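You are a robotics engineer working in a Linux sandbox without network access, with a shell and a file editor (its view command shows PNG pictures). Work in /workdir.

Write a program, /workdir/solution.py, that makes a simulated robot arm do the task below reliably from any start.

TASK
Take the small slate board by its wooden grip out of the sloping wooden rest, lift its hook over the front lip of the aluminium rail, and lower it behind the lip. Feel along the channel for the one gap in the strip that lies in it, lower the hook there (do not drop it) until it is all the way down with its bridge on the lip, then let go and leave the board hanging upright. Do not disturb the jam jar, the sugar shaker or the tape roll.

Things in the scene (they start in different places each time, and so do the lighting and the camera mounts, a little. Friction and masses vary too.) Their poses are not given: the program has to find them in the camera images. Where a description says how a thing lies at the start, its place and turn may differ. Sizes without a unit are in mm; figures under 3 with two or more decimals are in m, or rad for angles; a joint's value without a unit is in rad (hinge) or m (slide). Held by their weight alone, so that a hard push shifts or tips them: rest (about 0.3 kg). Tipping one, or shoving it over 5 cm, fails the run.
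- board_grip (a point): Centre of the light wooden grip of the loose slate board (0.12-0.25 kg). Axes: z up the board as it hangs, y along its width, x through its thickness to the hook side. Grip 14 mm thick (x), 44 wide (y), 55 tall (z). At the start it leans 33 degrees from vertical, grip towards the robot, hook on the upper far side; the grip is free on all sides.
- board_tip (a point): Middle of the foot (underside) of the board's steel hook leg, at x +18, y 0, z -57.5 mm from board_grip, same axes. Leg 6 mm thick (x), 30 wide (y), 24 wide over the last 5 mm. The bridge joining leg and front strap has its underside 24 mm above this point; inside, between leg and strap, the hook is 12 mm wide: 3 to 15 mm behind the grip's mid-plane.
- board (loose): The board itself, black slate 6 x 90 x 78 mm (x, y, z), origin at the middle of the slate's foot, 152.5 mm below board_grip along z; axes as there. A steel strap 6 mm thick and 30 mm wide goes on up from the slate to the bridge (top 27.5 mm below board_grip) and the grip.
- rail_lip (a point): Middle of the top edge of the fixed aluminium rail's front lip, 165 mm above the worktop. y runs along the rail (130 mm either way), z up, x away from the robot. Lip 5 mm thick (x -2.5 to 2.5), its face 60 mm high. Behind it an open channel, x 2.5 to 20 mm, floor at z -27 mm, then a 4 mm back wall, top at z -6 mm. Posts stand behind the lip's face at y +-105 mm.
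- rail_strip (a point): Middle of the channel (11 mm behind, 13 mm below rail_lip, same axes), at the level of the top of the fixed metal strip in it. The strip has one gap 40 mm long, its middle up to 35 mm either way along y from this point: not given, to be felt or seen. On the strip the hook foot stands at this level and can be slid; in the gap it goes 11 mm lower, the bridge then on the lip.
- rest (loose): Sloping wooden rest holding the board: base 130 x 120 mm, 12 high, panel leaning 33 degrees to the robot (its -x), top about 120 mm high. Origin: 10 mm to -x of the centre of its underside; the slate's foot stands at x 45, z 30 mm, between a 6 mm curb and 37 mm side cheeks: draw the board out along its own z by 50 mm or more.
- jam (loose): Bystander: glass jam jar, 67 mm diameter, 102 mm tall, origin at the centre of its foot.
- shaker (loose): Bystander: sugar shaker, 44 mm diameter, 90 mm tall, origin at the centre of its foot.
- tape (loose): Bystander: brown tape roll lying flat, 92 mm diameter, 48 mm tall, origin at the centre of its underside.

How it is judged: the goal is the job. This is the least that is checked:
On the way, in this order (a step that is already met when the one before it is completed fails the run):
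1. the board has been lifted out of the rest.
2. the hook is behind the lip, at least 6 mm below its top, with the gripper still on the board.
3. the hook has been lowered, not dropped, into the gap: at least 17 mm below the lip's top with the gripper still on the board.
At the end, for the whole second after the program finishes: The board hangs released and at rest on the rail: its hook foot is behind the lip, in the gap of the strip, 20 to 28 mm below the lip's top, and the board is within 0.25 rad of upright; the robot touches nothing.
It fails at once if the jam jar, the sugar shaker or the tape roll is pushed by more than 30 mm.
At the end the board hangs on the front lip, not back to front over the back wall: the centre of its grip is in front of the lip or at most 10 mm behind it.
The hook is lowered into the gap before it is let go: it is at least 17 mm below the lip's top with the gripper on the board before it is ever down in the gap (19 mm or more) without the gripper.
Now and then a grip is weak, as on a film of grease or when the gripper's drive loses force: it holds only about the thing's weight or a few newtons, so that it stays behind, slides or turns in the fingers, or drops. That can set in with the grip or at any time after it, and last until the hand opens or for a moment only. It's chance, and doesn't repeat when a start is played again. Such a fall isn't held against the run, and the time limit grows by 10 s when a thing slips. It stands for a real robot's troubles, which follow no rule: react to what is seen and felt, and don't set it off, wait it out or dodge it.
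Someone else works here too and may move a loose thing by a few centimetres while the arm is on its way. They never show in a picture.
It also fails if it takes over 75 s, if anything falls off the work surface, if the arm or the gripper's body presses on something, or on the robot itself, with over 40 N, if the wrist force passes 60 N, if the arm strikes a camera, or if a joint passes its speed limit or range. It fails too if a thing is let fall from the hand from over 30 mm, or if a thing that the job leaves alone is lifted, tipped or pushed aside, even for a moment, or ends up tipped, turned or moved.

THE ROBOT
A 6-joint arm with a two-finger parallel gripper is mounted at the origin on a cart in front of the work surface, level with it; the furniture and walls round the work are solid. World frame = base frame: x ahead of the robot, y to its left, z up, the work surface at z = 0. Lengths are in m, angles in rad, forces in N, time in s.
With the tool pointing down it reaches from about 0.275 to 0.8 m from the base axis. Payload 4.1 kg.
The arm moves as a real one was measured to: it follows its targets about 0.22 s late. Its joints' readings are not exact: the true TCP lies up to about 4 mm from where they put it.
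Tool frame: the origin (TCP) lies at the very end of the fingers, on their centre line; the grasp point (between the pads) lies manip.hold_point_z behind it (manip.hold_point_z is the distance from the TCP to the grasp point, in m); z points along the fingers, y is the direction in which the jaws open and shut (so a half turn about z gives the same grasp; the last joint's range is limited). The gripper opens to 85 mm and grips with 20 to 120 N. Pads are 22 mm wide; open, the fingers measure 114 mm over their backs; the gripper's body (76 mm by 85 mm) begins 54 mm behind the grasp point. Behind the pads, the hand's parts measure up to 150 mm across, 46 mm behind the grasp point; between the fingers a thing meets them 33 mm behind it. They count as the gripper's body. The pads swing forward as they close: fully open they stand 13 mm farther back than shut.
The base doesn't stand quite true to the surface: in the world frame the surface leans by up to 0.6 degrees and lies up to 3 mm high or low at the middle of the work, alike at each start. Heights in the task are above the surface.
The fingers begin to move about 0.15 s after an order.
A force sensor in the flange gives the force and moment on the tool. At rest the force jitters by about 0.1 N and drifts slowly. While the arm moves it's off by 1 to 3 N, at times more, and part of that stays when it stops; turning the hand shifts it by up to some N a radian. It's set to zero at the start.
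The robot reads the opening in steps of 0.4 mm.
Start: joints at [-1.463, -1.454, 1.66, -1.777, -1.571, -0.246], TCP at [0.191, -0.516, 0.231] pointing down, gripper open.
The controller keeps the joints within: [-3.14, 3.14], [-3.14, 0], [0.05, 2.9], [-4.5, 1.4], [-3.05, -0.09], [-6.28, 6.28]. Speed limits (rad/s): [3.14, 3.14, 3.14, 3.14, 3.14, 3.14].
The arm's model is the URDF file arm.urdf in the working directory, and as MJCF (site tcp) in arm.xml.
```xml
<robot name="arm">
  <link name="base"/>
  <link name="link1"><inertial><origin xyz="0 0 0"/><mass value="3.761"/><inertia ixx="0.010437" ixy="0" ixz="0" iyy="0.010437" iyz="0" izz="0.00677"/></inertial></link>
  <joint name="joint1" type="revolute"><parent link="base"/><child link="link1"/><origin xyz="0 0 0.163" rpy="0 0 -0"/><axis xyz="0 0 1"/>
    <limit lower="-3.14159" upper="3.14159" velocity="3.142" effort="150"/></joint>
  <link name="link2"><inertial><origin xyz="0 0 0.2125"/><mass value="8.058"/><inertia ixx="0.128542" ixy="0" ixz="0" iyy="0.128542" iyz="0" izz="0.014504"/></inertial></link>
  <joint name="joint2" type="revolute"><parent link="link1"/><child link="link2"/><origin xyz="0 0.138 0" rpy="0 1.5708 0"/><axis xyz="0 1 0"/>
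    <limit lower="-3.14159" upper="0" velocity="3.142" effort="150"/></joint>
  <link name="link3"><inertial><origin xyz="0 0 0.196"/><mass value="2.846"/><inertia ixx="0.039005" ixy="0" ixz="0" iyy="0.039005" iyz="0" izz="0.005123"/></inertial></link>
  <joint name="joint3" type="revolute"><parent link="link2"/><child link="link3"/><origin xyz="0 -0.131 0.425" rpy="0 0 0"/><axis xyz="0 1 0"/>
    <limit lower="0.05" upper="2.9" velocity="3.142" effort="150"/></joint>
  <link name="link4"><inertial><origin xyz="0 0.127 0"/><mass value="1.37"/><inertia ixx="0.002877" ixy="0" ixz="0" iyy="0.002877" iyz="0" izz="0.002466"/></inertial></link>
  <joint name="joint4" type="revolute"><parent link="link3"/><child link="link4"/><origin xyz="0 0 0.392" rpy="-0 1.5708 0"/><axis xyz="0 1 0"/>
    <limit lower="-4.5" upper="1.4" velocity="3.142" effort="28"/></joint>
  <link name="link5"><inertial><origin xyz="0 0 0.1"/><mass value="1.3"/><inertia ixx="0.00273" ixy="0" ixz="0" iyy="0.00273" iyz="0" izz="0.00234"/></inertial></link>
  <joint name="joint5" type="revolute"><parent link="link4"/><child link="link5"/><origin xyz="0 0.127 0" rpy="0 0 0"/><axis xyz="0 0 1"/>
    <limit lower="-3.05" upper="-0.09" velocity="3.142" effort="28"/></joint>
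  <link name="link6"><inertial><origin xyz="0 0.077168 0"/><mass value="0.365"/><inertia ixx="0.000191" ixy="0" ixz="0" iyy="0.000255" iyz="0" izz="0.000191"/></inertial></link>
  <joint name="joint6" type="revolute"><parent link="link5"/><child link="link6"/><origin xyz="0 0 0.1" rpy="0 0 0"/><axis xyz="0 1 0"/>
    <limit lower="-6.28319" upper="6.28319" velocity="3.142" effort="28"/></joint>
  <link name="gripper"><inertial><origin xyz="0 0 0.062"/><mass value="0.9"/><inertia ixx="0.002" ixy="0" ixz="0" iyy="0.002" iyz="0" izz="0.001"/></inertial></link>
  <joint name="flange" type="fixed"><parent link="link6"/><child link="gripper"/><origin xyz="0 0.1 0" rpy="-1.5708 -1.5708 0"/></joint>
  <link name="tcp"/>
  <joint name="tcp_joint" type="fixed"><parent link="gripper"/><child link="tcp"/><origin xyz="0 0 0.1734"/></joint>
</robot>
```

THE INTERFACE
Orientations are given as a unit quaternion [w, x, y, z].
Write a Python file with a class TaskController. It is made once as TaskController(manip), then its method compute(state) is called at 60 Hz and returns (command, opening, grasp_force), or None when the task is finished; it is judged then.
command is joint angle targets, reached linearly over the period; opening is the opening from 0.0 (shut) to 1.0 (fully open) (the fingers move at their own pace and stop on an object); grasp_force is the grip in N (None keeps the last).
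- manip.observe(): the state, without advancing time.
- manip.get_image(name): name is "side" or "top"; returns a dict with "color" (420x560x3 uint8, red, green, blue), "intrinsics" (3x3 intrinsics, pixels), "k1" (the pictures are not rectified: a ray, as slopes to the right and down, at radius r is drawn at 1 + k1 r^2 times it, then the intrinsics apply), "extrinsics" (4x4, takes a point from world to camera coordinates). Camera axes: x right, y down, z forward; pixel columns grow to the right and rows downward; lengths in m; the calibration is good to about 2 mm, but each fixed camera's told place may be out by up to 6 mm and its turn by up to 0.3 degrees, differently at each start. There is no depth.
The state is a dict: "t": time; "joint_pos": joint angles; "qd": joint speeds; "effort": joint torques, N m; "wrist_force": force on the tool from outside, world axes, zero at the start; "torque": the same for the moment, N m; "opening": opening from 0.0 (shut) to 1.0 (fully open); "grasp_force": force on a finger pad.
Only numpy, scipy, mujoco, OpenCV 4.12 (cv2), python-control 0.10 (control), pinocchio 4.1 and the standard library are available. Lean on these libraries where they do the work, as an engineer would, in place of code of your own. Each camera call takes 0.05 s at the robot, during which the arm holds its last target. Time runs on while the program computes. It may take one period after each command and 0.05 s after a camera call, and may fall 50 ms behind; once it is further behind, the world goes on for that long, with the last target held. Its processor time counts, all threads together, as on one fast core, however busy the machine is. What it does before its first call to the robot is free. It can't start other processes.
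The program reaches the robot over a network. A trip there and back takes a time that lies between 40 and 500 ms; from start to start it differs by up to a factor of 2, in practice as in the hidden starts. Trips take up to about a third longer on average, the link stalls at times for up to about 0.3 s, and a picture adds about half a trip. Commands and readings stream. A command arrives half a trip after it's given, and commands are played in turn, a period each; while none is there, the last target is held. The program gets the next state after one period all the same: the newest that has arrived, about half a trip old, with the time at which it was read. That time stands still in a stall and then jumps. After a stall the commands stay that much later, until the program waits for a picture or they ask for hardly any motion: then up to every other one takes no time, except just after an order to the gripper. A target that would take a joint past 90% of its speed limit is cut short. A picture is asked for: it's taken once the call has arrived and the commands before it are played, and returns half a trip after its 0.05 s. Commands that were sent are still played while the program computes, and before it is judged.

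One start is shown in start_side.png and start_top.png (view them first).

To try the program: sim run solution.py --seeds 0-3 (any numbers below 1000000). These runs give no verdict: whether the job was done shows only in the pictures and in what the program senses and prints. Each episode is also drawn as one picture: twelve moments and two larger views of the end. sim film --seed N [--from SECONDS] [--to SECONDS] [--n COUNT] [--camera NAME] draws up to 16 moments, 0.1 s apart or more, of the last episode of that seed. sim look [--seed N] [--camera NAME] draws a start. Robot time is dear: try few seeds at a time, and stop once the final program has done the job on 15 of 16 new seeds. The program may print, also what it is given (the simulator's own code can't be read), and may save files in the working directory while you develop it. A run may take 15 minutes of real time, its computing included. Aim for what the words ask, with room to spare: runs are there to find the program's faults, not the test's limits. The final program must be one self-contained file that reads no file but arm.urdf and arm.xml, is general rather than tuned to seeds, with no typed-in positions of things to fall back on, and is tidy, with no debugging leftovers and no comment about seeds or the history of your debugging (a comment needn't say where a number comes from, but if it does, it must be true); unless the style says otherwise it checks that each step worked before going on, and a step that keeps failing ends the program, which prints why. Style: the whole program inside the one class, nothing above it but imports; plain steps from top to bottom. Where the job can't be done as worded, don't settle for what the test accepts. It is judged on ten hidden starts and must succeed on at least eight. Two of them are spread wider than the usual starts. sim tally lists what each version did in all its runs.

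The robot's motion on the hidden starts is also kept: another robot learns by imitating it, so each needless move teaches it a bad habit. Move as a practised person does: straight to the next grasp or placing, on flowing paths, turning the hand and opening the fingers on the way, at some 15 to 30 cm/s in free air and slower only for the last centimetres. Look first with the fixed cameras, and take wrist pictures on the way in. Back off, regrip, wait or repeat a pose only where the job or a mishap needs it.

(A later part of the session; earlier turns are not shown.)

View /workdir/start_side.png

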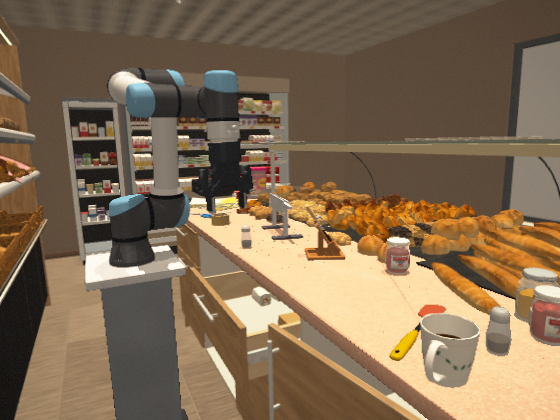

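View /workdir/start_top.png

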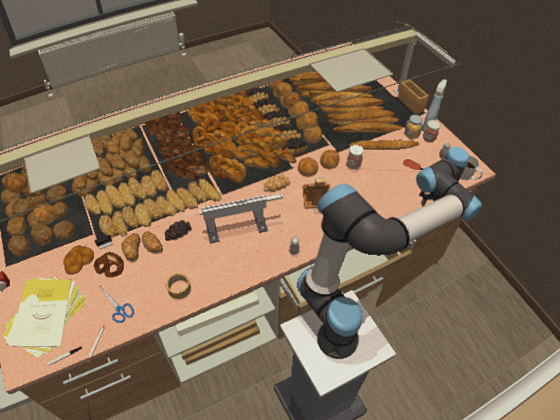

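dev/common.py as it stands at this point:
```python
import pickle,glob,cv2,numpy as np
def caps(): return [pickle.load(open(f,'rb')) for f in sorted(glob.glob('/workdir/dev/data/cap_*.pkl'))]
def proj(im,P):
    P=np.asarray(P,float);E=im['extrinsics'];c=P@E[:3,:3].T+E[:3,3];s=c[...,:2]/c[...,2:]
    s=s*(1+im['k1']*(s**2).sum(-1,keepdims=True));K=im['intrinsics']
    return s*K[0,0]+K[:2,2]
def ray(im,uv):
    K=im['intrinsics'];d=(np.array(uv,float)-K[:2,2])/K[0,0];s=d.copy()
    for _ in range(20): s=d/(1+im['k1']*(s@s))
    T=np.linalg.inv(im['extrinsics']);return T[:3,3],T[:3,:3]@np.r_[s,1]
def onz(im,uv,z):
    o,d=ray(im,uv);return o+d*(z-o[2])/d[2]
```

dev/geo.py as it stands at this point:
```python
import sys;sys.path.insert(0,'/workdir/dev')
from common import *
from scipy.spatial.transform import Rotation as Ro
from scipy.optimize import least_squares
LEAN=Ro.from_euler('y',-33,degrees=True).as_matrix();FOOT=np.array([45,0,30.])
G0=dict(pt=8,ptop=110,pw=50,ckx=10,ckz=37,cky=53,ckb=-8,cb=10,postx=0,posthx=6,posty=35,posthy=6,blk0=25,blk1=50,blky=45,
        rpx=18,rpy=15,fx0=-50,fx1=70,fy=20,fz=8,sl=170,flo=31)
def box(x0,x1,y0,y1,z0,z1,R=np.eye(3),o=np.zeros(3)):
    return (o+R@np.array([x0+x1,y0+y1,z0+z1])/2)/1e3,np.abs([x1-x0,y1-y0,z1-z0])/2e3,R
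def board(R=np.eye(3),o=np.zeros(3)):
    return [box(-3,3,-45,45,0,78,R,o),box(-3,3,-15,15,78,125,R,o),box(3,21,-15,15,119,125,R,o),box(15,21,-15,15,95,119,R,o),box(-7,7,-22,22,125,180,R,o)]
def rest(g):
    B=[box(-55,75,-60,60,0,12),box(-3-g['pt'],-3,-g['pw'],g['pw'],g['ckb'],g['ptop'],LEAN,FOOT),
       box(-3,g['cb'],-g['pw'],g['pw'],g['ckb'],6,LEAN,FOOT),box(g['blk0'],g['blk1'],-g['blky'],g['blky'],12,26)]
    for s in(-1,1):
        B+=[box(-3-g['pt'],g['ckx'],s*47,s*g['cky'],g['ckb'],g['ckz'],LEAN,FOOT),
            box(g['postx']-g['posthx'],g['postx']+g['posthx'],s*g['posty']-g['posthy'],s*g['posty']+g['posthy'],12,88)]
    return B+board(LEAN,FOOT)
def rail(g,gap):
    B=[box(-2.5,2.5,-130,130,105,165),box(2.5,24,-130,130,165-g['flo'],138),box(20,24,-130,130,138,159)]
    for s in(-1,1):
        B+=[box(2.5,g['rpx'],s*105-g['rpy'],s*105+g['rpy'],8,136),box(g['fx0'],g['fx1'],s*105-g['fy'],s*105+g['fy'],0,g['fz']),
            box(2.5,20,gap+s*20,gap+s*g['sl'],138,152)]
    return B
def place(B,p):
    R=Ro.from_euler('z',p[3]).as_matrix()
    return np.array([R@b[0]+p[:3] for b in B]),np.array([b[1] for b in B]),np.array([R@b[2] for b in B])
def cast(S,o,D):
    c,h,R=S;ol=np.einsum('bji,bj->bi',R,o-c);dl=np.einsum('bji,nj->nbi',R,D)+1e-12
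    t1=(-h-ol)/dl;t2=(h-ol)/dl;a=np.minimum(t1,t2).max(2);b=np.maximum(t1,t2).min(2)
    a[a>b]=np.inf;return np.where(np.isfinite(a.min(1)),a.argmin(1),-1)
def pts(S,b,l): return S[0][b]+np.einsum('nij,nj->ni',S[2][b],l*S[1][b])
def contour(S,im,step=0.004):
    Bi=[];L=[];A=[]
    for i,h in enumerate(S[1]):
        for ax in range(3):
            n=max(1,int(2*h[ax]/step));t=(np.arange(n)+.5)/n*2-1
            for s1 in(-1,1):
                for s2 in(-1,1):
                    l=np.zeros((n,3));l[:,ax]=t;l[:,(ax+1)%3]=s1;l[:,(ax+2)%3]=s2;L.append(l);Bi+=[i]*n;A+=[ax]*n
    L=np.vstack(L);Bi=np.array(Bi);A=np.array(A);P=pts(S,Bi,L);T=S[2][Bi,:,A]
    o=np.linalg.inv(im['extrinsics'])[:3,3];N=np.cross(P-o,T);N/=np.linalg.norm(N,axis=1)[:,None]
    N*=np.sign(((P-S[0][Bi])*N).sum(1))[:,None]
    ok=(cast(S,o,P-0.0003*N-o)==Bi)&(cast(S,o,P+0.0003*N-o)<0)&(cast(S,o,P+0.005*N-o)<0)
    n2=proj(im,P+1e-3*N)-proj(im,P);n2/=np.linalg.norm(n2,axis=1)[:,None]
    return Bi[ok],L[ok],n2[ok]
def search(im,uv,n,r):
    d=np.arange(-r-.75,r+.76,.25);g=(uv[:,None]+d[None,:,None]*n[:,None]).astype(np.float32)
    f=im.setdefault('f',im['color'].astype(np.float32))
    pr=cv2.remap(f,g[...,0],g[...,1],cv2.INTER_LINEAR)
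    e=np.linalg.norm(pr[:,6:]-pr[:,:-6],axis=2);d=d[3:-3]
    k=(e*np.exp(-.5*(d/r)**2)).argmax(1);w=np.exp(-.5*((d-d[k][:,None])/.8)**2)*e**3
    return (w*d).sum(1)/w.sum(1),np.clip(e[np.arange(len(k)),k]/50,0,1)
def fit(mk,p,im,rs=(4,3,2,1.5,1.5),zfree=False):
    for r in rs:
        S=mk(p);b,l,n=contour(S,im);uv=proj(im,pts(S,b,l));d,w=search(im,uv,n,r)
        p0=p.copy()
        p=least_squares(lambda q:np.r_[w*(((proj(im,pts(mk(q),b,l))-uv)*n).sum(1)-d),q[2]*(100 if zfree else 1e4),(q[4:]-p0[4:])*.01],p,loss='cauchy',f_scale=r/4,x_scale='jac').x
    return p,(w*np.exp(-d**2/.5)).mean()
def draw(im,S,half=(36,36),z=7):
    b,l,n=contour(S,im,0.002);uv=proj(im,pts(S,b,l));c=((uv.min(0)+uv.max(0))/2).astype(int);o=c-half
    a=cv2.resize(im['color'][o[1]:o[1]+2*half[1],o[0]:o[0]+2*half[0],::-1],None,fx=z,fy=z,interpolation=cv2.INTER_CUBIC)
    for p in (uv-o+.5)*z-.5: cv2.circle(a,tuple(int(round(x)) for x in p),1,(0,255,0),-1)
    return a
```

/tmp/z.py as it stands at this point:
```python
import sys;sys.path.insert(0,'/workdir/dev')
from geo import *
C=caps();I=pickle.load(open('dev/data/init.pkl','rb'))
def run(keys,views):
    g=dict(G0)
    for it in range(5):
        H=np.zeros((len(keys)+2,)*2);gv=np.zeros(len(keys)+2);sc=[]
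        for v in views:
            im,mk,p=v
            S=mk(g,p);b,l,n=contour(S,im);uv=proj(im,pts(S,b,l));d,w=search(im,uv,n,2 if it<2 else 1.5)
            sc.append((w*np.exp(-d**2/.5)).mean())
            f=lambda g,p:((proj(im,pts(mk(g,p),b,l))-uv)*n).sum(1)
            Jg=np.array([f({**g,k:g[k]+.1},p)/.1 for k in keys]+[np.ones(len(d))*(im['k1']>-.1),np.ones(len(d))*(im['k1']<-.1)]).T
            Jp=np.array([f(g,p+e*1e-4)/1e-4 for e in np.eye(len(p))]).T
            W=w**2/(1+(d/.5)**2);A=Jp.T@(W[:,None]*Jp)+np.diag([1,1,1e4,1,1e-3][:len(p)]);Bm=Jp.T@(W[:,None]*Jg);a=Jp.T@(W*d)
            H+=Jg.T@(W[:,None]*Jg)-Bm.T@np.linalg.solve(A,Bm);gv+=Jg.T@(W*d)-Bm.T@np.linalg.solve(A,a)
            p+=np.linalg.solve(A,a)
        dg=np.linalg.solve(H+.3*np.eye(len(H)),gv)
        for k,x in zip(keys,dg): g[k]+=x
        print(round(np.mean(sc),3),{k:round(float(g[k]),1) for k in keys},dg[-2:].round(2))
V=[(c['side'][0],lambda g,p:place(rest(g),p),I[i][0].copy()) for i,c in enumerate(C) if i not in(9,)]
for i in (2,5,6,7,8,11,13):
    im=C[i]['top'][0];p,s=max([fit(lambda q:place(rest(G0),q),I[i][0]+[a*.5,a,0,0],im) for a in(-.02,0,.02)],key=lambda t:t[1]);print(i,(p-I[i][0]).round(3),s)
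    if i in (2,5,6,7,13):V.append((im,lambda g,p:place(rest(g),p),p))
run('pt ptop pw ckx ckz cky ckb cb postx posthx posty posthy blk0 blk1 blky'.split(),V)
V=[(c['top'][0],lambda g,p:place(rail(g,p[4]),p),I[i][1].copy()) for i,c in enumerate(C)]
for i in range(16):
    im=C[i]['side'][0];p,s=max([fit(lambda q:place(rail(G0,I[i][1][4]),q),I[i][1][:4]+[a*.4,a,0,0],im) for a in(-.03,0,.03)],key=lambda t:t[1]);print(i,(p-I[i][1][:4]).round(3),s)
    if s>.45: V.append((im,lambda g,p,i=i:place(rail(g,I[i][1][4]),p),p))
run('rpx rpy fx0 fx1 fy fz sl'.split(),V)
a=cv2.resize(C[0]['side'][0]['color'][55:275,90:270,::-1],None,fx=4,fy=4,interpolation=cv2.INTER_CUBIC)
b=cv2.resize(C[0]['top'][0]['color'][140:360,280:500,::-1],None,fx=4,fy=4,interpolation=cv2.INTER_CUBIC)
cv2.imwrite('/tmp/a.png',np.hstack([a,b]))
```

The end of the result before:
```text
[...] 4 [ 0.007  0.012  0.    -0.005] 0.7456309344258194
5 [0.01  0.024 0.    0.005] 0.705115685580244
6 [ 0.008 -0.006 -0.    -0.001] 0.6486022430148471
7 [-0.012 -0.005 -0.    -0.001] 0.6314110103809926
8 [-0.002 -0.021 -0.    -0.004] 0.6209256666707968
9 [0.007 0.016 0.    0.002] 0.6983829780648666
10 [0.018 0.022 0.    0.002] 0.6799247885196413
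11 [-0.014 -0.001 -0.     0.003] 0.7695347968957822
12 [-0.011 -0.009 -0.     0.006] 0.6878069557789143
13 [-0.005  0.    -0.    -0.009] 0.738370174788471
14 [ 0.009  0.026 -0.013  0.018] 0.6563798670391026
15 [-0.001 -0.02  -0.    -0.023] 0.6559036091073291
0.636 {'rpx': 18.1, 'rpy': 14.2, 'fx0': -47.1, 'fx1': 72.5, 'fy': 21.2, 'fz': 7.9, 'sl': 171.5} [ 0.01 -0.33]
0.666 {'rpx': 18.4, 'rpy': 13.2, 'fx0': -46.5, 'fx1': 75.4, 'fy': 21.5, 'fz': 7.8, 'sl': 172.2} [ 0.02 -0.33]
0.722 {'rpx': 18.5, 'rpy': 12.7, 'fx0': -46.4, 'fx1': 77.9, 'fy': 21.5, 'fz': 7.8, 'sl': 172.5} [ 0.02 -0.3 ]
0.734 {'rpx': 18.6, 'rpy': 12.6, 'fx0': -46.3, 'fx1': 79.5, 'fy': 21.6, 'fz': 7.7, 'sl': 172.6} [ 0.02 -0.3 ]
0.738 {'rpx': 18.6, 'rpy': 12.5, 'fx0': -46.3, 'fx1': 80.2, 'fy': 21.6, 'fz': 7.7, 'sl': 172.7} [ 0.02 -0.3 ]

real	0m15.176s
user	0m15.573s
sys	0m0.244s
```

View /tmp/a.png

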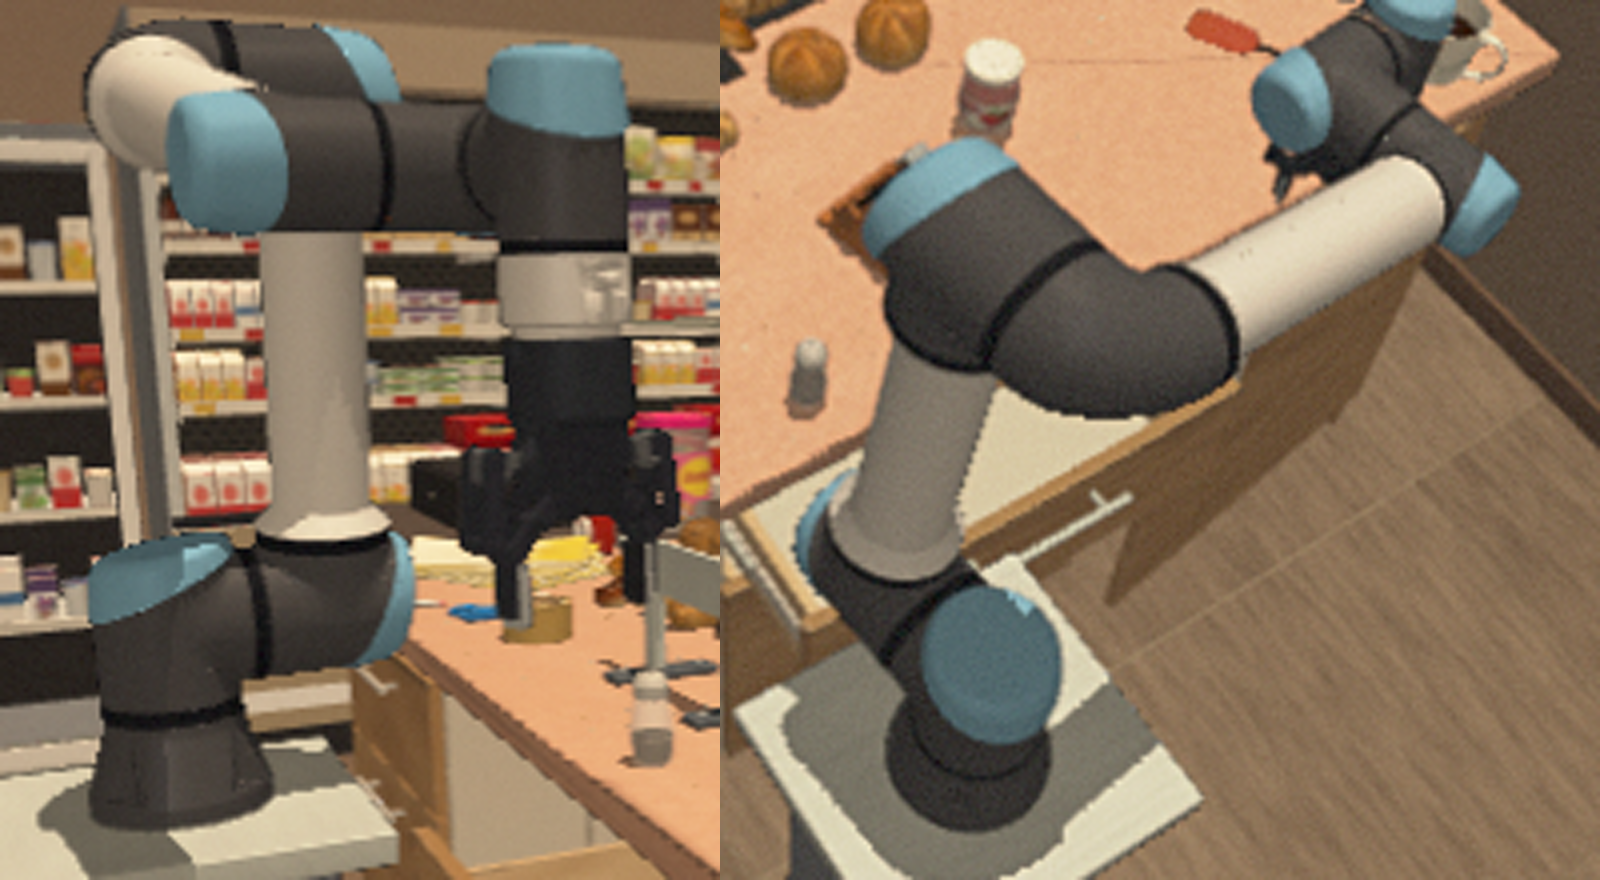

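```bash
cd /workdir; cat > dev/vis.py <<'E'
import cv2
import mujoco
import numpy as np
from scipy.spatial.transform import Rotation, Slerp


class Vision:
    LEAN = np.radians(33)
    BOARD = [(-3, 3, -45, 45, -152.5, -74.5), (-3, 3, -15, 15, -74.5, -27.5), (3, 21, -15, 15, -33.5, -27.5),
             (15, 21, -15, 15, -57.5, -33.5), (-7, 7, -22, 22, -27.5, 27.5)]
    REST = [(-55, 75, -60, 60, 0, 12), (25, 50, -46, 46, 12, 26), (-8.5, 2.5, 27, 37.5, 12, 88), (-8.5, 2.5, -37.5, -27, 12, 88)]
    CRADLE = [(-13, -3, -47, 47, -8, 111.5), (-3, 12.5, -47, 47, -8, 6), (-13, 8.5, 47, 55.5, -8, 37), (-13, 8.5, -55.5, -47, -8, 37)]
    RAIL = [(-2.5, 2.5, -130, 130, 105, 165), (2.5, 24, -130, 130, 134, 138), (20, 24, -130, 130, 138, 159),
            (2.5, 18.5, 92.5, 117.5, 8, 134), (2.5, 18.5, -117.5, -92.5, 8, 134),
            (-46, 80, 83.5, 126.5, 0, 8), (-46, 80, -126.5, -83.5, 0, 8)]
    STRIP = [(3, 19.5, 20, 172.5, 138, 152), (3, 19.5, -172.5, -20, 138, 152)]
    TUBES = [("link2", (0, 0, 110, 0, 0, 320), 43), ("link3", (0, 0, 110, 0, 0, 320), 37.5),
             ("link4", (0, 55, 0, 0, 80, 0), 38), ("link4", (0, 127, 25, 0, 127, 50), 38),
             ("link5", (0, 0, 100, 0, 50, 100), 38), ("link6", (0, 50, 0, 0, 95, 0), 38), ("gripper", (0, 0, 3, 0, 0, 48), 37.5)]
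    HOUSINGS = [("link1", (0, 0, -150, 0, 0, 40), 62), ("link2", (0, -110, 0, 0, 30, 0), 62), ("link2", (0, 0, 0, 0, 0, 50), 60),
                ("link2", (0, -110, 425, 0, 30, 425), 62), ("link2", (0, 0, 380, 0, 0, 425), 60), ("link3", (0, 0, 0, 0, 0, 50), 60),
                ("link3", (0, -30, 392, 0, 15, 392), 40), ("link4", (0, 127, -35, 0, 127, -10), 40), ("link4", (0, 105, 0, 0, 127, 0), 36),
                ("link5", (0, 0, 60, 0, 0, 100), 36), ("link5", (0, -35, 100, 0, -30, 100), 40)]
    PALM = [(-38, 38, -43, 43, 50, 75), (-20, 20, -68, 68, 65, 128)]
    FINGER = (-11, 11, 0, 14, -37, 0)

    def build(self):
        spec = mujoco.MjSpec.from_file("arm.xml")
        spec.compiler.boundmass = spec.compiler.boundinertia = 1e-3
        spread = {f"joint{i}": 0.002 for i in range(1, 7)}
        axes = dict(x=0, y=1, z=2, roll=0, pitch=1, yaw=2)

        def body(parent, name, boxes=(), pos=(0, 0, 0), pitch=0.0, **joints):
            new = parent.add_body(name=name, pos=np.array(pos) / 1e3, quat=[np.cos(pitch / 2), 0, np.sin(pitch / 2), 0])
            for joint, sigma in joints.items():
                kind = mujoco.mjtJoint.mjJNT_SLIDE if len(joint) == 1 else mujoco.mjtJoint.mjJNT_HINGE
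                new.add_joint(name=f"{name}_{joint}", type=kind, axis=np.eye(3)[axes[joint]])
                spread[f"{name}_{joint}"] = sigma
            for box in boxes:
                low, high = np.reshape(box, (3, 2)).T / 1e3
                new.add_geom(type=mujoco.mjtGeom.mjGEOM_BOX, pos=(low + high) / 2, size=(high - low) / 2)
            return new

        world, hand = spec.worldbody, spec.body("gripper")
        for camera in ("side", "top"):
            body(world, camera, x=0.003, y=0.003, z=0.003, roll=0.0025, pitch=0.0025, yaw=0.0025)
        table = body(world, "table", pos=(500, 0, 0), z=0.002, roll=0.005, pitch=0.005)
        rail = body(table, "rail", self.RAIL, (-500, 0, 0), x=0.03, y=0.03, yaw=0.1)
        body(rail, "strip", self.STRIP, y=0.02)
        rest = body(table, "rest", self.REST, (-500, 0, 0), x=0.03, y=0.03, yaw=0.1)
        cradle = body(rest, "cradle", self.CRADLE, (45, 0, 30), -self.LEAN)
        body(cradle, "resting", self.BOARD, (0, 0, 152.5), y=0.001)
        body(hand, "palm", self.PALM)
        x0, x1, y0, y1, z0, z1 = self.FINGER
        body(hand, "left", [self.FINGER])
        body(hand, "right", [(x0, x1, -y1, -y0, z0, z1)])
        for kind, parts in ((mujoco.mjtGeom.mjGEOM_CYLINDER, self.TUBES), (mujoco.mjtGeom.mjGEOM_CAPSULE, self.HOUSINGS)):
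            for link, ends, radius in parts:
                spec.body(link).add_geom(type=kind, fromto=np.array(ends) / 1e3, size=[radius / 1e3, 0, 0])
        self.model = m = spec.compile()
        self.data = mujoco.MjData(m)
        self.mean = np.zeros(m.nq)
        self.sigma = np.array([spread[m.joint(j).name] for j in range(m.nq)])
        self.cov = np.diag(self.sigma ** 2)
        self.things = dict(rail=["rail", "strip"], rest=["rest", "cradle", "resting"],
                           arm=[f"link{i}" for i in range(1, 7)] + ["gripper", "palm", "left", "right"])
        self.geoms = {thing: np.flatnonzero(np.isin(m.geom_bodyid, [m.body(b).id for b in bodies])) for thing, bodies in self.things.items()}
        self.samples = {}
        for thing, geoms in self.geoms.items():
            rows = []
            for g in geoms:
                size = m.geom_size[g]
                if m.geom_type[g] == mujoco.mjtGeom.mjGEOM_BOX and m.geom_bodyid[g] != m.body("palm").id:
                    for axis in range(3):
                        count = max(1, round(size[axis] / 0.0025))
                        for along in (2 * np.arange(count) + 1) / count - 1:
                            for corner in ((1, 1), (1, -1), (-1, 1), (-1, -1)):
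                                rows.append([g, axis, 0, 0, *(np.roll([along, *corner], axis) * size)])
                elif m.geom_type[g] == mujoco.mjtGeom.mjGEOM_CYLINDER:
                    for along in np.arange(-size[1], size[1], 0.005):
                        rows += [[g, 2, side, size[0], 0, 0, along + 0.001] for side in (-1, 1)]
            self.samples[thing] = np.array(rows)

    def dofs(self, body):
        b = self.model.body(body)
        return np.arange(b.dofadr[0], b.dofadr[0] + b.dofnum[0])

    def place(self, picture):
        m, d = self.model, self.data
        d.qpos[:] = self.mean
        d.qpos[:6] += picture["joints"]
        half, back = 0.0425 * picture["opening"], 0.013 * picture["opening"] ** 2
        m.body("left").pos[:] = 0, half, 0.1734 - back
        m.body("right").pos[:] = 0, -half, 0.1734 - back
        told = np.linalg.inv(picture["extrinsics"])
        m.body(picture["name"]).pos[:] = told[:3, 3]
        m.body(picture["name"]).quat[:] = Rotation.from_matrix(told[:3, :3]).as_quat(scalar_first=True)
        mujoco.mj_kinematics(m, d)
        mujoco.mj_comPos(m, d)

    def pose(self, body):
        b = self.data.body(body)
        return b.xpos.copy(), b.xmat.reshape(3, 3).copy()

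    def project(self, picture, points):
        eye, axes = self.pose(picture["name"])
        local = (points - eye) @ axes
        slope = local[..., :2] / local[..., 2:]
        slope *= 1 + picture["k1"] * (slope[..., :1] ** 2 + slope[..., 1:] ** 2)
        return (slope * np.diag(picture["intrinsics"])[:2] + picture["intrinsics"][:2, 2]).astype(np.float32)

    def cast(self, eye, points):
        count = len(points)
        rays = points - eye
        hit, distance = np.zeros(count, np.int32), np.zeros(count)
        mujoco.mj_multiRay(self.model, self.data, eye, rays.ravel(), np.array([1, 0, 0, 0, 0, 0], np.uint8), True, -1, hit, distance, None, count, 10.0)
        return hit

    def outline(self, picture, thing):
        d, eye = self.data, self.pose(picture["name"])[0]
        rows = self.samples[thing]
        geom, axis = rows[:, :2].T.astype(int)
        frames = d.geom_xmat[geom].reshape(-1, 3, 3)
        offset = np.einsum("nij,nj->ni", frames, rows[:, 4:])
        points = d.geom_xpos[geom] + offset
        normal = np.cross(points - eye, frames[np.arange(len(geom)), :, axis])
        normal /= np.linalg.norm(normal, axis=1, keepdims=True)
        normal *= np.where(rows[:, 2], rows[:, 2], np.sign((offset * normal).sum(1)))[:, None]
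        points += rows[:, 3:4] * normal
        facing = np.einsum("nji,nj->ni", frames, normal) * np.sign(rows[:, 4:])
        keep = np.flatnonzero(facing.min(1) > -1e-6)
        keep = keep[self.cast(eye, points[keep] - 0.0005 * normal[keep]) == geom[keep]]
        for margin in (0.001, 0.005):
            keep = keep[~np.isin(self.cast(eye, points[keep] + margin * normal[keep]), self.geoms[thing])]
        return points[keep], normal[keep], self.model.geom_bodyid[geom[keep]]

    def edges(self, picture, points, normal, reach):
        eye = self.pose(picture["name"])[0]
        pixel = np.linalg.norm(points - eye, axis=1, keepdims=True) / picture["intrinsics"][0, 0]
        start = self.project(picture, points)
        step = self.project(picture, points + normal * pixel) - start
        shifts = np.arange(-reach - 0.75, reach + 0.8, 0.25, dtype=np.float32)
        profile = cv2.remap(picture["rgb"], start[:, None] + shifts[:, None] * step[:, None], None, cv2.INTER_LINEAR)
        contrast = np.linalg.norm(profile[:, 6:] - profile[:, :-6], axis=2) + 1e-3
        shifts = shifts[3:-3]
        peak = shifts[(contrast * np.exp(-0.5 * (shifts / reach) ** 2)).argmax(1)]
        near = contrast ** 3 * np.exp(-0.5 * ((shifts - peak[:, None]) / 0.8) ** 2)
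        miss = near @ shifts / near.sum(1)
        strength = np.clip((near * contrast).sum(1) / near.sum(1) / 40, 0, 1)
        return miss, strength, normal / pixel

    def jacobian(self, body, points, gain):
        linear, angular = np.zeros((2, 3, self.model.nv))
        mujoco.mj_jacBody(self.model, self.data, linear, angular, body)
        return gain @ linear + np.cross(points - self.data.xpos[body], gain) @ angular

    def track(self, views, reaches=(3, 2, 1.5, 1.5)):
        prior, prior_info = self.mean.copy(), np.linalg.inv(self.cov)
        for reach in reaches:
            rows, misses, weights, fit = [], [], [], {}
            for picture, things in views:
                self.place(picture)
                for thing in things:
                    points, normal, bodies = self.outline(picture, thing)
                    fit[picture["name"], thing] = (0.0, 0)
                    if len(points) < 5:
                        continue
                    miss, strength, gain = self.edges(picture, points, normal, reach)
                    J = -self.jacobian(self.model.body(picture["name"]).id, points, gain)
                    for body in np.unique(bodies):
                        own = bodies == body
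                        J[own] += self.jacobian(body, points[own], gain[own])
                    rows.append(J), misses.append(miss), weights.append(strength ** 2)
                    fit[picture["name"], thing] = (round(float(np.mean(strength * np.exp(-2 * miss ** 2))), 2), len(points))
            if not rows:
                return fit
            J, miss, weight = np.vstack(rows), np.concatenate(misses), np.concatenate(weights)
            step, scale = np.zeros(len(prior)), reach
            for _ in range(4):
                weighted = J.T * (weight / (1 + ((miss - J @ step) / scale) ** 2) ** 2 / 1.5 ** 2)
                info = prior_info + weighted @ J
                step = np.linalg.solve(info, weighted @ miss + prior_info @ (prior - self.mean))
                scale = max(0.7, 0.6 * scale)
            self.mean += step
        self.cov = np.linalg.inv(info)
        return fit

    def search(self, picture, thing, xs, ys, yaws, count=3):
        """Poses on a grid whose outline best matches the directions of the picture's edges."""
        if "tensor" not in picture:
            gx, gy = (cv2.Sobel(picture["rgb"], cv2.CV_32F, *order, scale=0.25) for order in ((1, 0), (0, 1)))
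            total = np.ones((1, 3), np.float32)
            xx, yy, xy = (cv2.transform(a, total) for a in (gx * gx, gy * gy, gx * gy))
            picture["tensor"] = cv2.GaussianBlur(np.dstack([xx - yy, 2 * xy]) / (xx + yy + 30 ** 2)[..., None], (0, 0), 0.7)
        cell, dofs = 0.005, self.dofs(thing)[:3]
        pad = int(np.abs(self.samples[thing][:, 4:]).max() / cell) + 22
        nx, ny = int((xs[1] - xs[0]) / cell) + 1, int((ys[1] - ys[0]) / cell) + 1
        grid = np.zeros((nx + 2 * pad, ny + 2 * pad, 3))
        grid[..., 0], grid[..., 1] = np.meshgrid(xs[0] + cell * (np.arange(len(grid)) - pad), ys[0] + cell * (np.arange(grid.shape[1]) - pad), indexing="ij")
        saved, layers, scores = self.mean.copy(), {}, []
        groups = self.model.geom_group.copy()
        self.model.geom_group[:] = 1
        self.model.geom_group[self.geoms[thing]] = 0
        middle = np.array([np.mean(xs), np.mean(ys), 0])
        for yaw in yaws:
            self.mean[dofs] = *middle[:2], yaw
            self.place(picture)
            points, normal, bodies = self.outline(picture, thing)
            firm = np.flatnonzero(bodies != self.model.body("strip").id)
            firm = firm[::max(1, len(firm) // 70)]
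            points, normal = points[firm], normal[firm]
            across = self.project(picture, points + 0.005 * normal) - self.project(picture, points)
            angle = 2 * np.arctan2(across[:, 1], across[:, 0])
            score = np.zeros((nx, ny), np.float32)
            for (i, j, k), c, s in zip(np.rint((points - middle) / cell).astype(int), np.cos(angle), np.sin(angle)):
                if k not in layers:
                    grid[..., 2] = k * cell
                    layers[k] = cv2.split(cv2.remap(picture["tensor"], self.project(picture, grid), None, cv2.INTER_LINEAR))
                window = np.s_[pad + i:pad + i + nx, pad + j:pad + j + ny]
                score += c * layers[k][0][window] + s * layers[k][1][window]
            scores.append(score / len(points))
        self.mean, self.model.geom_group[:] = saved, groups
        scores, found = np.array(scores), []
        for _ in range(count):
            k, i, j = np.unravel_index(scores.argmax(), scores.shape)
            found.append((xs[0] + i * cell, ys[0] + j * cell, yaws[k], scores[k, i, j]))
            scores[max(0, k - 2):k + 3, max(0, i - 4):i + 5, max(0, j - 6):j + 7] = -1
        return found
E
cat > /tmp/z.py <<'E'
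import sys,time;sys.path.insert(0,'/workdir/dev')
from common import *
from vis import *
np.set_printoptions(precision=3,suppress=True,linewidth=200)
C=caps();I=pickle.load(open('dev/data/init.pkl','rb'))
q0=np.array([-1.4631  , -1.453488,  1.660008, -1.77732 , -1.570788, -0.246084])
def pic(c,n): return dict(c[n][0],name=n,joints=q0,opening=1.,rgb=c[n][0]['color'].astype(np.float32))
for i,c in enumerate(C):
    v=Vision();v.build();s,t=pic(c,'side'),pic(c,'top')
    t0=time.time();a=v.search(t,'rail',(.38,.68),(-.05,.45),np.arange(-.54,.55,.06));t1=time.time()
    b=v.search(s,'rest',(.36,.72),(-.5,.05),np.arange(-1.1,.7,.12));t2=time.time()
    print(i,np.array(a[0][:3])-I[i][1][[0,1,3]],np.array([x[3] for x in a]),np.array(b[0][:3])-I[i][0][[0,1,3]],np.array([x[3] for x in b]),round(t1-t0,2),round(t2-t1,2))
    v.mean[v.dofs('rail')]=a[0][:3];v.mean[v.dofs('rest')]=b[0][:3];v.mean[v.dofs('strip')]=I[i][1][4]/1e3
    f=v.track([(s,['rest','rail','arm']),(t,['rest','rail','arm'])],(5,4,3,2,1.5,1.5))
    print('   ',list(f.values()),round(time.time()-t2,3),v.mean[v.dofs('table')]*1e3,v.mean[:6]*1e3,np.sqrt(np.diag(v.cov))[v.dofs('rest')]*1e3)
    if i==0:
        L=[]
        for p,(u0,v0) in((s,(90,55)),(t,(240,130))):
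            v.place(p);a=cv2.resize(p['color'][v0:v0+220,u0:u0+250,::-1],None,fx=4,fy=4,interpolation=cv2.INTER_CUBIC)
            for th in v.things:
                for x in (v.project(p,v.outline(p,th)[0])-[u0,v0]+.5)*4-.5: cv2.circle(a,tuple(int(round(y)) for y in x),1,(0,255,0),-1)
            L.append(a)
        cv2.imwrite('/tmp/a.png',np.hstack(L))
E
OMP_NUM_THREADS=1 python3 /tmp/z.py
```

View /tmp/a.png

```text
0 [-0.003 -0.002 -0.02 ] [0.592 0.313 0.304] [-0.001  0.001  0.062] [0.551 0.32  0.319] 0.85 0.14
    [(0.73, 154), (0.84, 279), (0.67, 155), (0.66, 43), (0.68, 270), (0.77, 160)] 0.115 [-1.637  0.203] [-0.75   0.014  0.368  0.073 -0.163  0.028] [ 1.514  1.951 22.482]
1 [-0.002  0.    -0.015] [0.568 0.382 0.333] [-0.014 -0.027 -0.016] [0.534 0.332 0.318] 0.51 0.19
    [(0.7, 167), (0.81, 235), (0.53, 156), (0.89, 47), (0.7, 267), (0.66, 162)] 0.115 [-1.491 -3.067] [-0.853  0.269  0.157  0.084 -0.304  0.016] [ 1.337  1.725 20.726]
2 [ 0.    -0.002  0.005] [0.475 0.385 0.293] [ 0.002  0.003 -0.014] [0.53  0.339 0.299] 0.17 0.16
    [(0.72, 168), (0.81, 198), (0.72, 156), (0.67, 119), (0.77, 265), (0.74, 162)] 0.116 [-0.049  4.284] [-0.595  0.798  0.461 -0.025 -0.107  0.03 ] [ 1.277  1.483 19.429]
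3 [-0.001  0.001 -0.033] [0.502 0.423 0.301] [0.    0.003 0.046] [0.476 0.347 0.305] 0.16 0.16
    [(0.68, 171), (0.84, 212), (0.68, 154), (0.69, 67), (0.73, 260), (0.77, 160)] 0.114 [0.268 3.147] [-0.272  0.344  0.206 -0.093 -0.027  0.013] [ 1.44   1.665 18.816]
4 [-0.003 -0.001  0.025] [0.57  0.368 0.286] [ 0.     0.005 -0.057] [0.528 0.365 0.337] 0.16 0.15
    [(0.7, 160), (0.86, 251), (0.57, 156), (0.7, 82), (0.73, 258), (0.67, 161)] 0.114 [-0.198 -1.288] [-0.698  0.017  0.224  0.059 -0.184  0.005] [ 1.403  1.659 22.316]
5 [ 0.001 -0.001 -0.019] [0.518 0.422 0.335] [0.002 0.001 0.009] [0.427 0.311 0.295] 0.16 0.16
    [(0.7, 239), (0.85, 226), (0.67, 155), (0.76, 113), (0.69, 264), (0.69, 160)] 0.124 [-0.762  1.429] [-0.763  0.03  -0.234 -0.037 -0.145  0.013] [ 1.276  1.5   15.184]
6 [-0.003  0.     0.013] [0.598 0.327 0.313] [ 0.001 -0.003 -0.033] [0.396 0.358 0.258] 0.16 0.16
    [(0.69, 200), (0.83, 235), (0.62, 154), (0.76, 123), (0.67, 269), (0.7, 163)] 0.113 [-0.432  2.806] [-0.411  0.901  0.219 -0.119  0.035 -0.015] [ 1.259  1.416 16.182]
7 [-0.001 -0.     0.01 ] [0.545 0.392 0.293] [ 0.002  0.003 -0.012] [0.472 0.34  0.313] 0.16 0.15
    [(0.74, 221), (0.77, 236), (0.65, 155), (0.78, 122), (0.71, 267), (0.75, 160)] 0.112 [-0.925 -0.035] [-0.338  0.05   0.136  0.061 -0.157  0.033] [ 1.061  1.428 14.251]
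8 [0.001 0.001 0.025] [0.481 0.428 0.367] [ 0.001 -0.001  0.184] [0.482 0.355 0.327] 0.14 0.14
    [(0.72, 160), (0.82, 224), (0.66, 154), (0.77, 84), (0.73, 263), (0.63, 158)] 0.095 [-1.682 -0.825] [-0.768  0.351 -0.194 -0.034 -0.171  0.   ] [ 1.309  1.585 21.464]
9 [-0.001 -0.001 -0.023] [0.511 0.447 0.339] [0.005 0.009 0.033] [0.256 0.202 0.181] 0.16 0.14
    [(0.57, 218), (0.79, 244), (0.63, 155), (0.66, 71), (0.73, 265), (0.74, 162)] 0.106 [0.228 1.879] [-0.588  0.2    0.25  -0.001 -0.256 -0.012] [ 1.353  1.663 15.63 ]
10 [-0.004 -0.002 -0.014] [0.609 0.321 0.312] [0.    0.002 0.034] [0.416 0.289 0.277] 0.18 0.16
    [(0.76, 215), (0.77, 249), (0.68, 156), (0.94, 49), (0.72, 267), (0.78, 154)] 0.107 [ 0.001 -0.52 ] [ 0.608  0.374 -0.068 -0.096  0.115 -0.032] [ 1.107  1.495 14.325]
11 [-0.001  0.     0.02 ] [0.553 0.333 0.317] [-0.003  0.002  0.064] [0.489 0.342 0.335] 0.14 0.13
    [(0.69, 163), (0.85, 315), (0.66, 155), (0.65, 112), (0.73, 271), (0.7, 157)] 0.107 [0.165 2.852] [ 0.549  0.271  0.257 -0.027 -0.061  0.006] [ 1.412  1.549 19.172]
12 [-0.     0.    -0.019] [0.603 0.362 0.345] [ 0.    -0.     0.049] [0.548 0.365 0.355] 0.14 0.14
    [(0.73, 188), (0.83, 226), (0.67, 154), (0.74, 20), (0.68, 259), (0.76, 161)] 0.108 [-0.145 -0.578] [-0.727  0.159  0.086 -0.144  0.049  0.008] [ 1.517  1.989 19.067]
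13 [ 0.001 -0.003 -0.007] [0.504 0.354 0.315] [ 0.001  0.005 -0.076] [0.524 0.426 0.401] 0.16 0.15
    [(0.65, 161), (0.85, 281), (0.66, 155), (0.72, 120), (0.67, 260), (0.74, 161)] 0.108 [-0.749  1.226] [-0.717 -0.294 -0.301 -0.05  -0.143  0.033] [ 1.355  1.487 21.926]
14 [0.    0.003 0.022] [0.466 0.353 0.281] [-0.001 -0.002  0.037] [0.485 0.38  0.297] 0.14 0.14
    [(0.72, 161), (0.82, 190), (0.66, 155), (0.84, 64), (0.73, 264), (0.79, 154)] 0.105 [-1.021  0.466] [ 0.486  0.184  0.582  0.099 -0.134  0.004] [ 1.422  1.683 21.427]
15 [ 0.002  0.    -0.032] [0.558 0.411 0.323] [-0.001 -0.     0.019] [0.421 0.343 0.324] 0.15 0.15
    [(0.71, 184), (0.76, 272), (0.61, 154), (0.9, 43), (0.68, 255), (0.66, 153)] 0.107 [-1.321  1.051] [-0.57   0.279  0.545  0.133 -0.316  0.014] [ 1.288  1.574 18.221]
```

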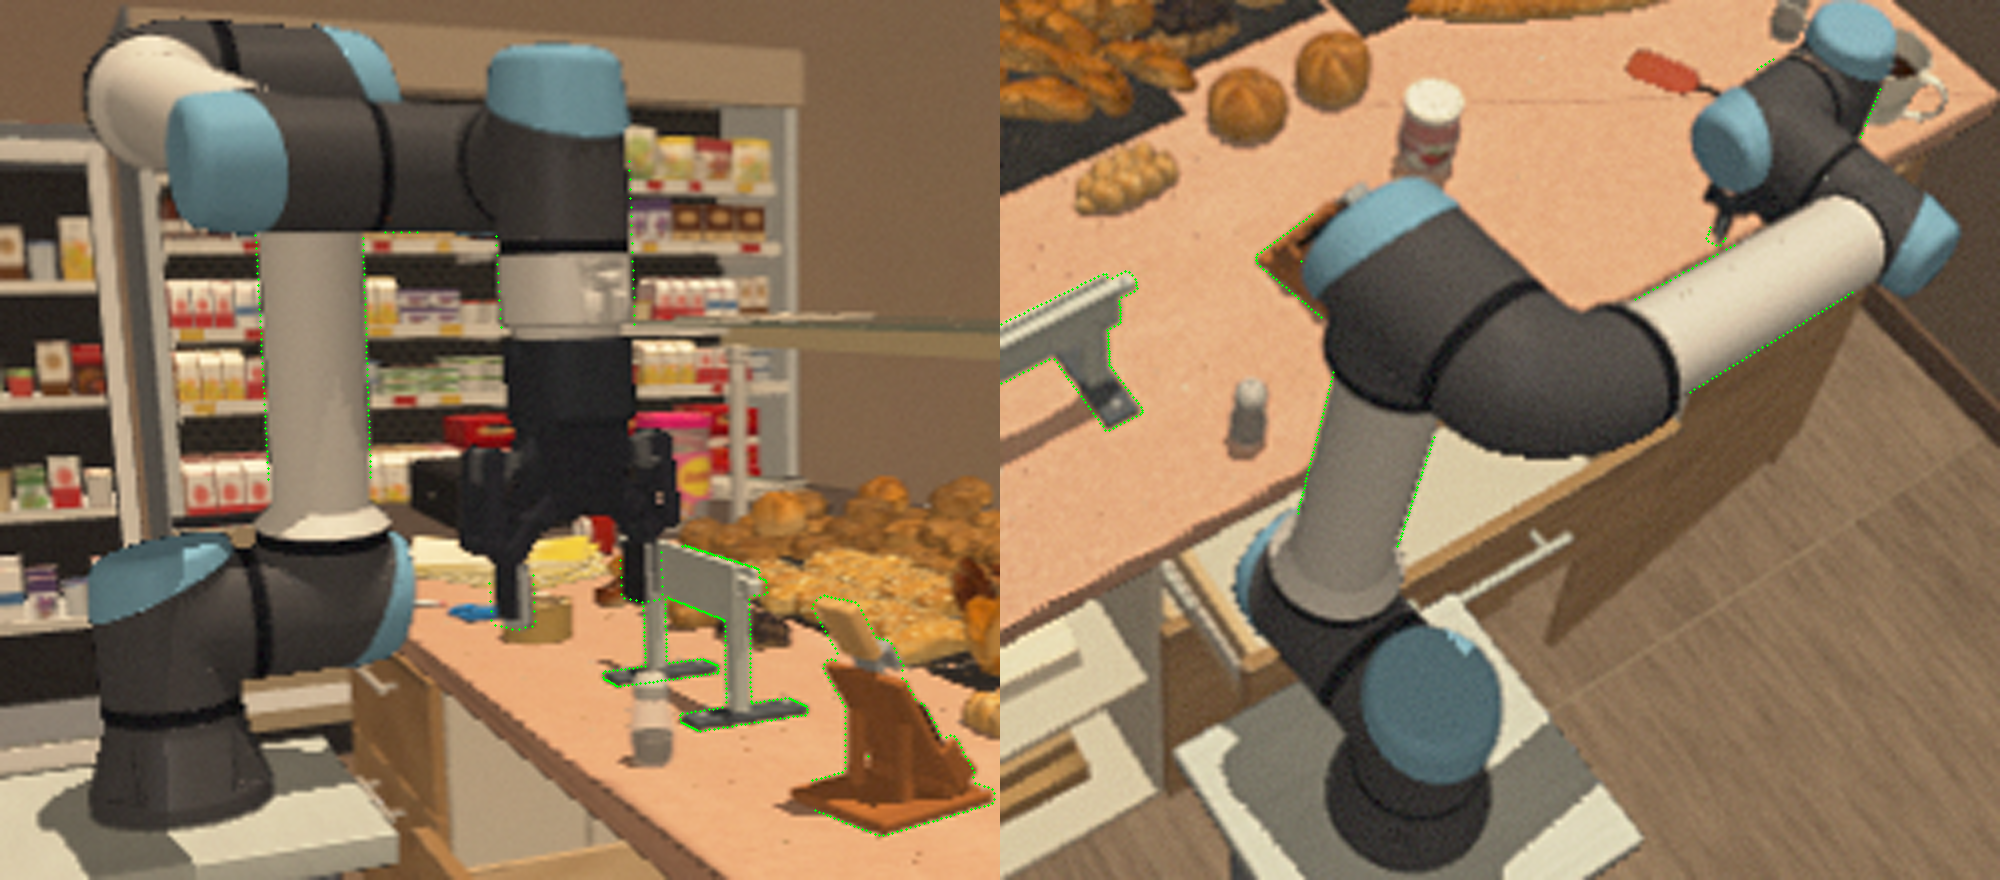

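```bash
cd /workdir; sed -i 's/pos=(0, 0, 0), pitch=0.0, \*\*joints/pos=(0, 0, 0), lean=0.0, **joints/; s/np.cos(pitch \/ 2), 0, np.sin(pitch \/ 2)/np.cos(lean \/ 2), 0, np.sin(lean \/ 2)/' dev/vis.py
cat > dev/proto_body.py <<'E'
import pickle,time
from scipy.interpolate import CubicSpline
class TaskController(Vision):
    def __init__(s,manip):
        s.manip=manip;s.build();s.arm=mujoco.MjModel.from_xml_path('arm.xml');s.ad=mujoco.MjData(s.arm)
        s.state=manip.observe();s.q=s.state['joint_pos'].copy();s.opening=1.;s.force=60;s.log=[];s.pics=[];s.tag='';s.g=s.job()
        s.p,s.R=s.fk(s.q)
    def fk(s,q):
        s.ad.qpos[:]=q;mujoco.mj_kinematics(s.arm,s.ad);return s.ad.site_xpos[0].copy(),s.ad.site_xmat[0].reshape(3,3).copy()
    def aim(s,p,R):
        s.p,s.R=p,R;J=np.zeros((6,6))
        for _ in range(3):
            a,A=s.fk(s.q);mujoco.mj_comPos(s.arm,s.ad);mujoco.mj_jacSite(s.arm,s.ad,J[:3],J[3:],0)
            s.q=s.q+np.linalg.solve(J,np.r_[p-a,Rotation.from_matrix(R@A.T).as_rotvec()])
    def compute(s,state):
        s.state=state
        try: next(s.g)
        except StopIteration:
            n='dev/data/run_%d.pkl'%time.time_ns();print(n);pickle.dump((s.log,s.pics),open(n,'wb'));return None
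        s.log.append(dict(state,cmd=s.q.copy(),p=s.p.copy(),tcp=s.fk(state['joint_pos'])[0],tag=s.tag,oc=s.opening))
        return s.q,s.opening,s.force
    def pic(s,name):
        p=s.manip.get_image(name);st=s.manip.observe();p.update(name=name,joints=st['joint_pos'],opening=st['opening'],t=st['t'],tag=s.tag,cmd=s.q.copy(),mean=s.mean.copy());s.pics.append(dict(p));p['rgb']=p['color'].astype(np.float32);return p
    def move(s,ps,R,T):
        ps=np.array([s.p,*ps]);sl=Slerp([0,1],Rotation.from_matrix([s.R,R]));n=int(T*60)
        from scipy.interpolate import BPoly
        c=BPoly(ps[:,None],[0,1])
        for k in range(1,n+1):
            u=k/n;u=u**3*(10-15*u+6*u*u);s.aim(c(u),sl(min(u,1)).as_matrix());yield
    def wait(s,T):
        for _ in range(int(T*60)): yield
    def push(s,d,v,lim,F):
        f0=s.state['wrist_force'].copy()
        for k in range(int(lim/v*60)):
            if -(s.state['wrist_force']-f0)@d>F: print('contact',s.tag,s.state['t']);return
            s.aim(s.p+d*v/60,s.R);yield
    def job(v):
        s,t=v.pic('side'),v.pic('top')
        a=v.search(t,'rail',(.38,.68),(-.05,.45),np.arange(-.54,.55,.06));b=v.search(s,'rest',(.36,.72),(-.5,.05),np.arange(-1.1,.7,.12))
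        v.mean[v.dofs('rail')]=a[0][:3];v.mean[v.dofs('rest')]=b[0][:3]
        print(v.track([(s,['rest','rail','arm']),(t,['rest','rail','arm'])],(5,4,3,2,1.5,1.5)),v.mean[v.dofs('rest')],v.mean[v.dofs('rail')])
        g,B=v.pose('resting');H=np.array([[0,1,0],[1,0,0],[0,0,-1.]])
        if (B@H)[:,1]@v.R[:,1]<0: H=H@np.diag([-1,-1,1])
        v.tag='pre';v.opening=.6
        yield from v.move([g+B[:,2]*.13,g+B[:,2]*.07],B@H,2.2)
        yield from v.wait(.5)
        s,t=v.pic('side'),v.pic('top')
        d=v.dofs('rest');v.cov[d,d]+=np.array([.02,.02,.1])**2
        b=v.search(s,'rest',v.mean[d[0]]+np.array([-.06,.06]),v.mean[d[1]]+np.array([-.08,.08]),v.mean[d[2]]+np.arange(-.36,.37,.12));v.mean[d]=b[0][:3]
        print(v.track([(s,['rest','rail','arm']),(t,['rest','rail','arm'])],(5,4,3,2,1.5,1.5)),v.mean[v.dofs('rest')],v.mean[v.dofs('rail')])
        g,B=v.pose('resting');v.tag='in'
        yield from v.move([g+B[:,2]*.04,g-B[:,2]*.012],B@H,1.)
        yield from v.wait(.5);v.pic('side')
        v.tag='close';v.opening=0
        yield from v.wait(1.2);v.pic('side')
        v.tag='lift'
        yield from v.move([v.p+B[:,2]*.09,v.p+B[:,2]*.09+[0,0,.06]],v.R,1.4)
        r,L=v.pose('rail');r=r+L[:,2]*.165;v.tag='carry'
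        yield from v.move([r+L@[-.1,-.1,.11],r+L@[-.06,0,.075],r+L@[-.025,0,.065]],L@H,2.2)
        yield from v.wait(.6);v.pic('side');v.pic('top')
        v.tag='face';yield from v.push(L[:,0],.01,.035,4);yield from v.wait(.7)
        v.tag='back';yield from v.move([v.p-L[:,0]*.006],v.R,1.2);yield from v.wait(.4)
        v.tag='down';yield from v.push(-L[:,2],.012,.06,5);yield from v.wait(.8);v.pic('side');v.pic('top')
        v.tag='up';yield from v.move([v.p+L[:,2]*.005],v.R,1.2);yield from v.wait(.4)
E
cat dev/vis.py dev/proto_body.py > dev/proto.py; sim run dev/proto.py --seeds 0-1; ls pics
```

```text
seed 0: ran (24.01 s, 0.33 s of it while the program computed)
  peaks (forces smoothed over 0.04 s; joint_speed as a share of its limit): {'wrist_N': 32.98, 'joint_speed': 0.54}
  printed:
    {('side', 'rest'): (0.71, 168), ('side', 'rail'): (0.79, 194), ('side', 'arm'): (0.72, 156), ('top', 'rest'): (0.66, 120), ('top', 'rail'): (0.72, 265), ('top', 'arm'): (0.75, 162)} [ 0.57849712 -0.19404974  0.15081645] [ 0.52168512  0.22987289 -0.29861966]
    {('side', 'rest'): (0.69, 167), ('side', 'rail'): (0.77, 278), ('side', 'arm'): (0.69, 201), ('top', 'rest'): (0.66, 123), ('top', 'rail'): (0.71, 265), ('top', 'arm'): (0.74, 149)} [ 0.57898731 -0.19383202  0.15750565] [ 0.52153404  0.23030035 -0.29637437]
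    contact face 13.1167
    contact down 19.9833
    dev/data/run_1799216025434290779.pkl
seed 1: ran (22.69 s, 0.26 s of it while the program computed)
  peaks (forces smoothed over 0.04 s; joint_speed as a share of its limit): {'wrist_N': 39.46, 'joint_speed': 0.43}
  printed:
    {('side', 'rest'): (0.73, 153), ('side', 'rail'): (0.84, 279), ('side', 'arm'): (0.71, 154), ('top', 'rest'): (0.63, 43), ('top', 'rail'): (0.67, 271), ('top', 'arm'): (0.78, 162)} [ 0.53429684 -0.28647301  0.20000551] [0.53161742 0.12318688 0.02330143]
    {('side', 'rest'): (0.75, 154), ('side', 'rail'): (0.84, 306), ('side', 'arm'): (0.61, 177), ('top', 'rest'): (0.67, 97), ('top', 'rail'): (0.68, 271), ('top', 'arm'): (0.76, 160)} [ 0.53593678 -0.28539072  0.18950301] [0.53181113 0.12336242 0.02457125]
    contact face 13.325
    contact down 18.5417
    dev/data/run_1799216023851001381.pkl
seed 0 drawn, picture: /workdir/pics/film_18_0.png
seed 1 drawn, picture: /workdir/pics/film_18_1.png
2 run
film_18_0.png
film_18_1.png
look_1.png
```

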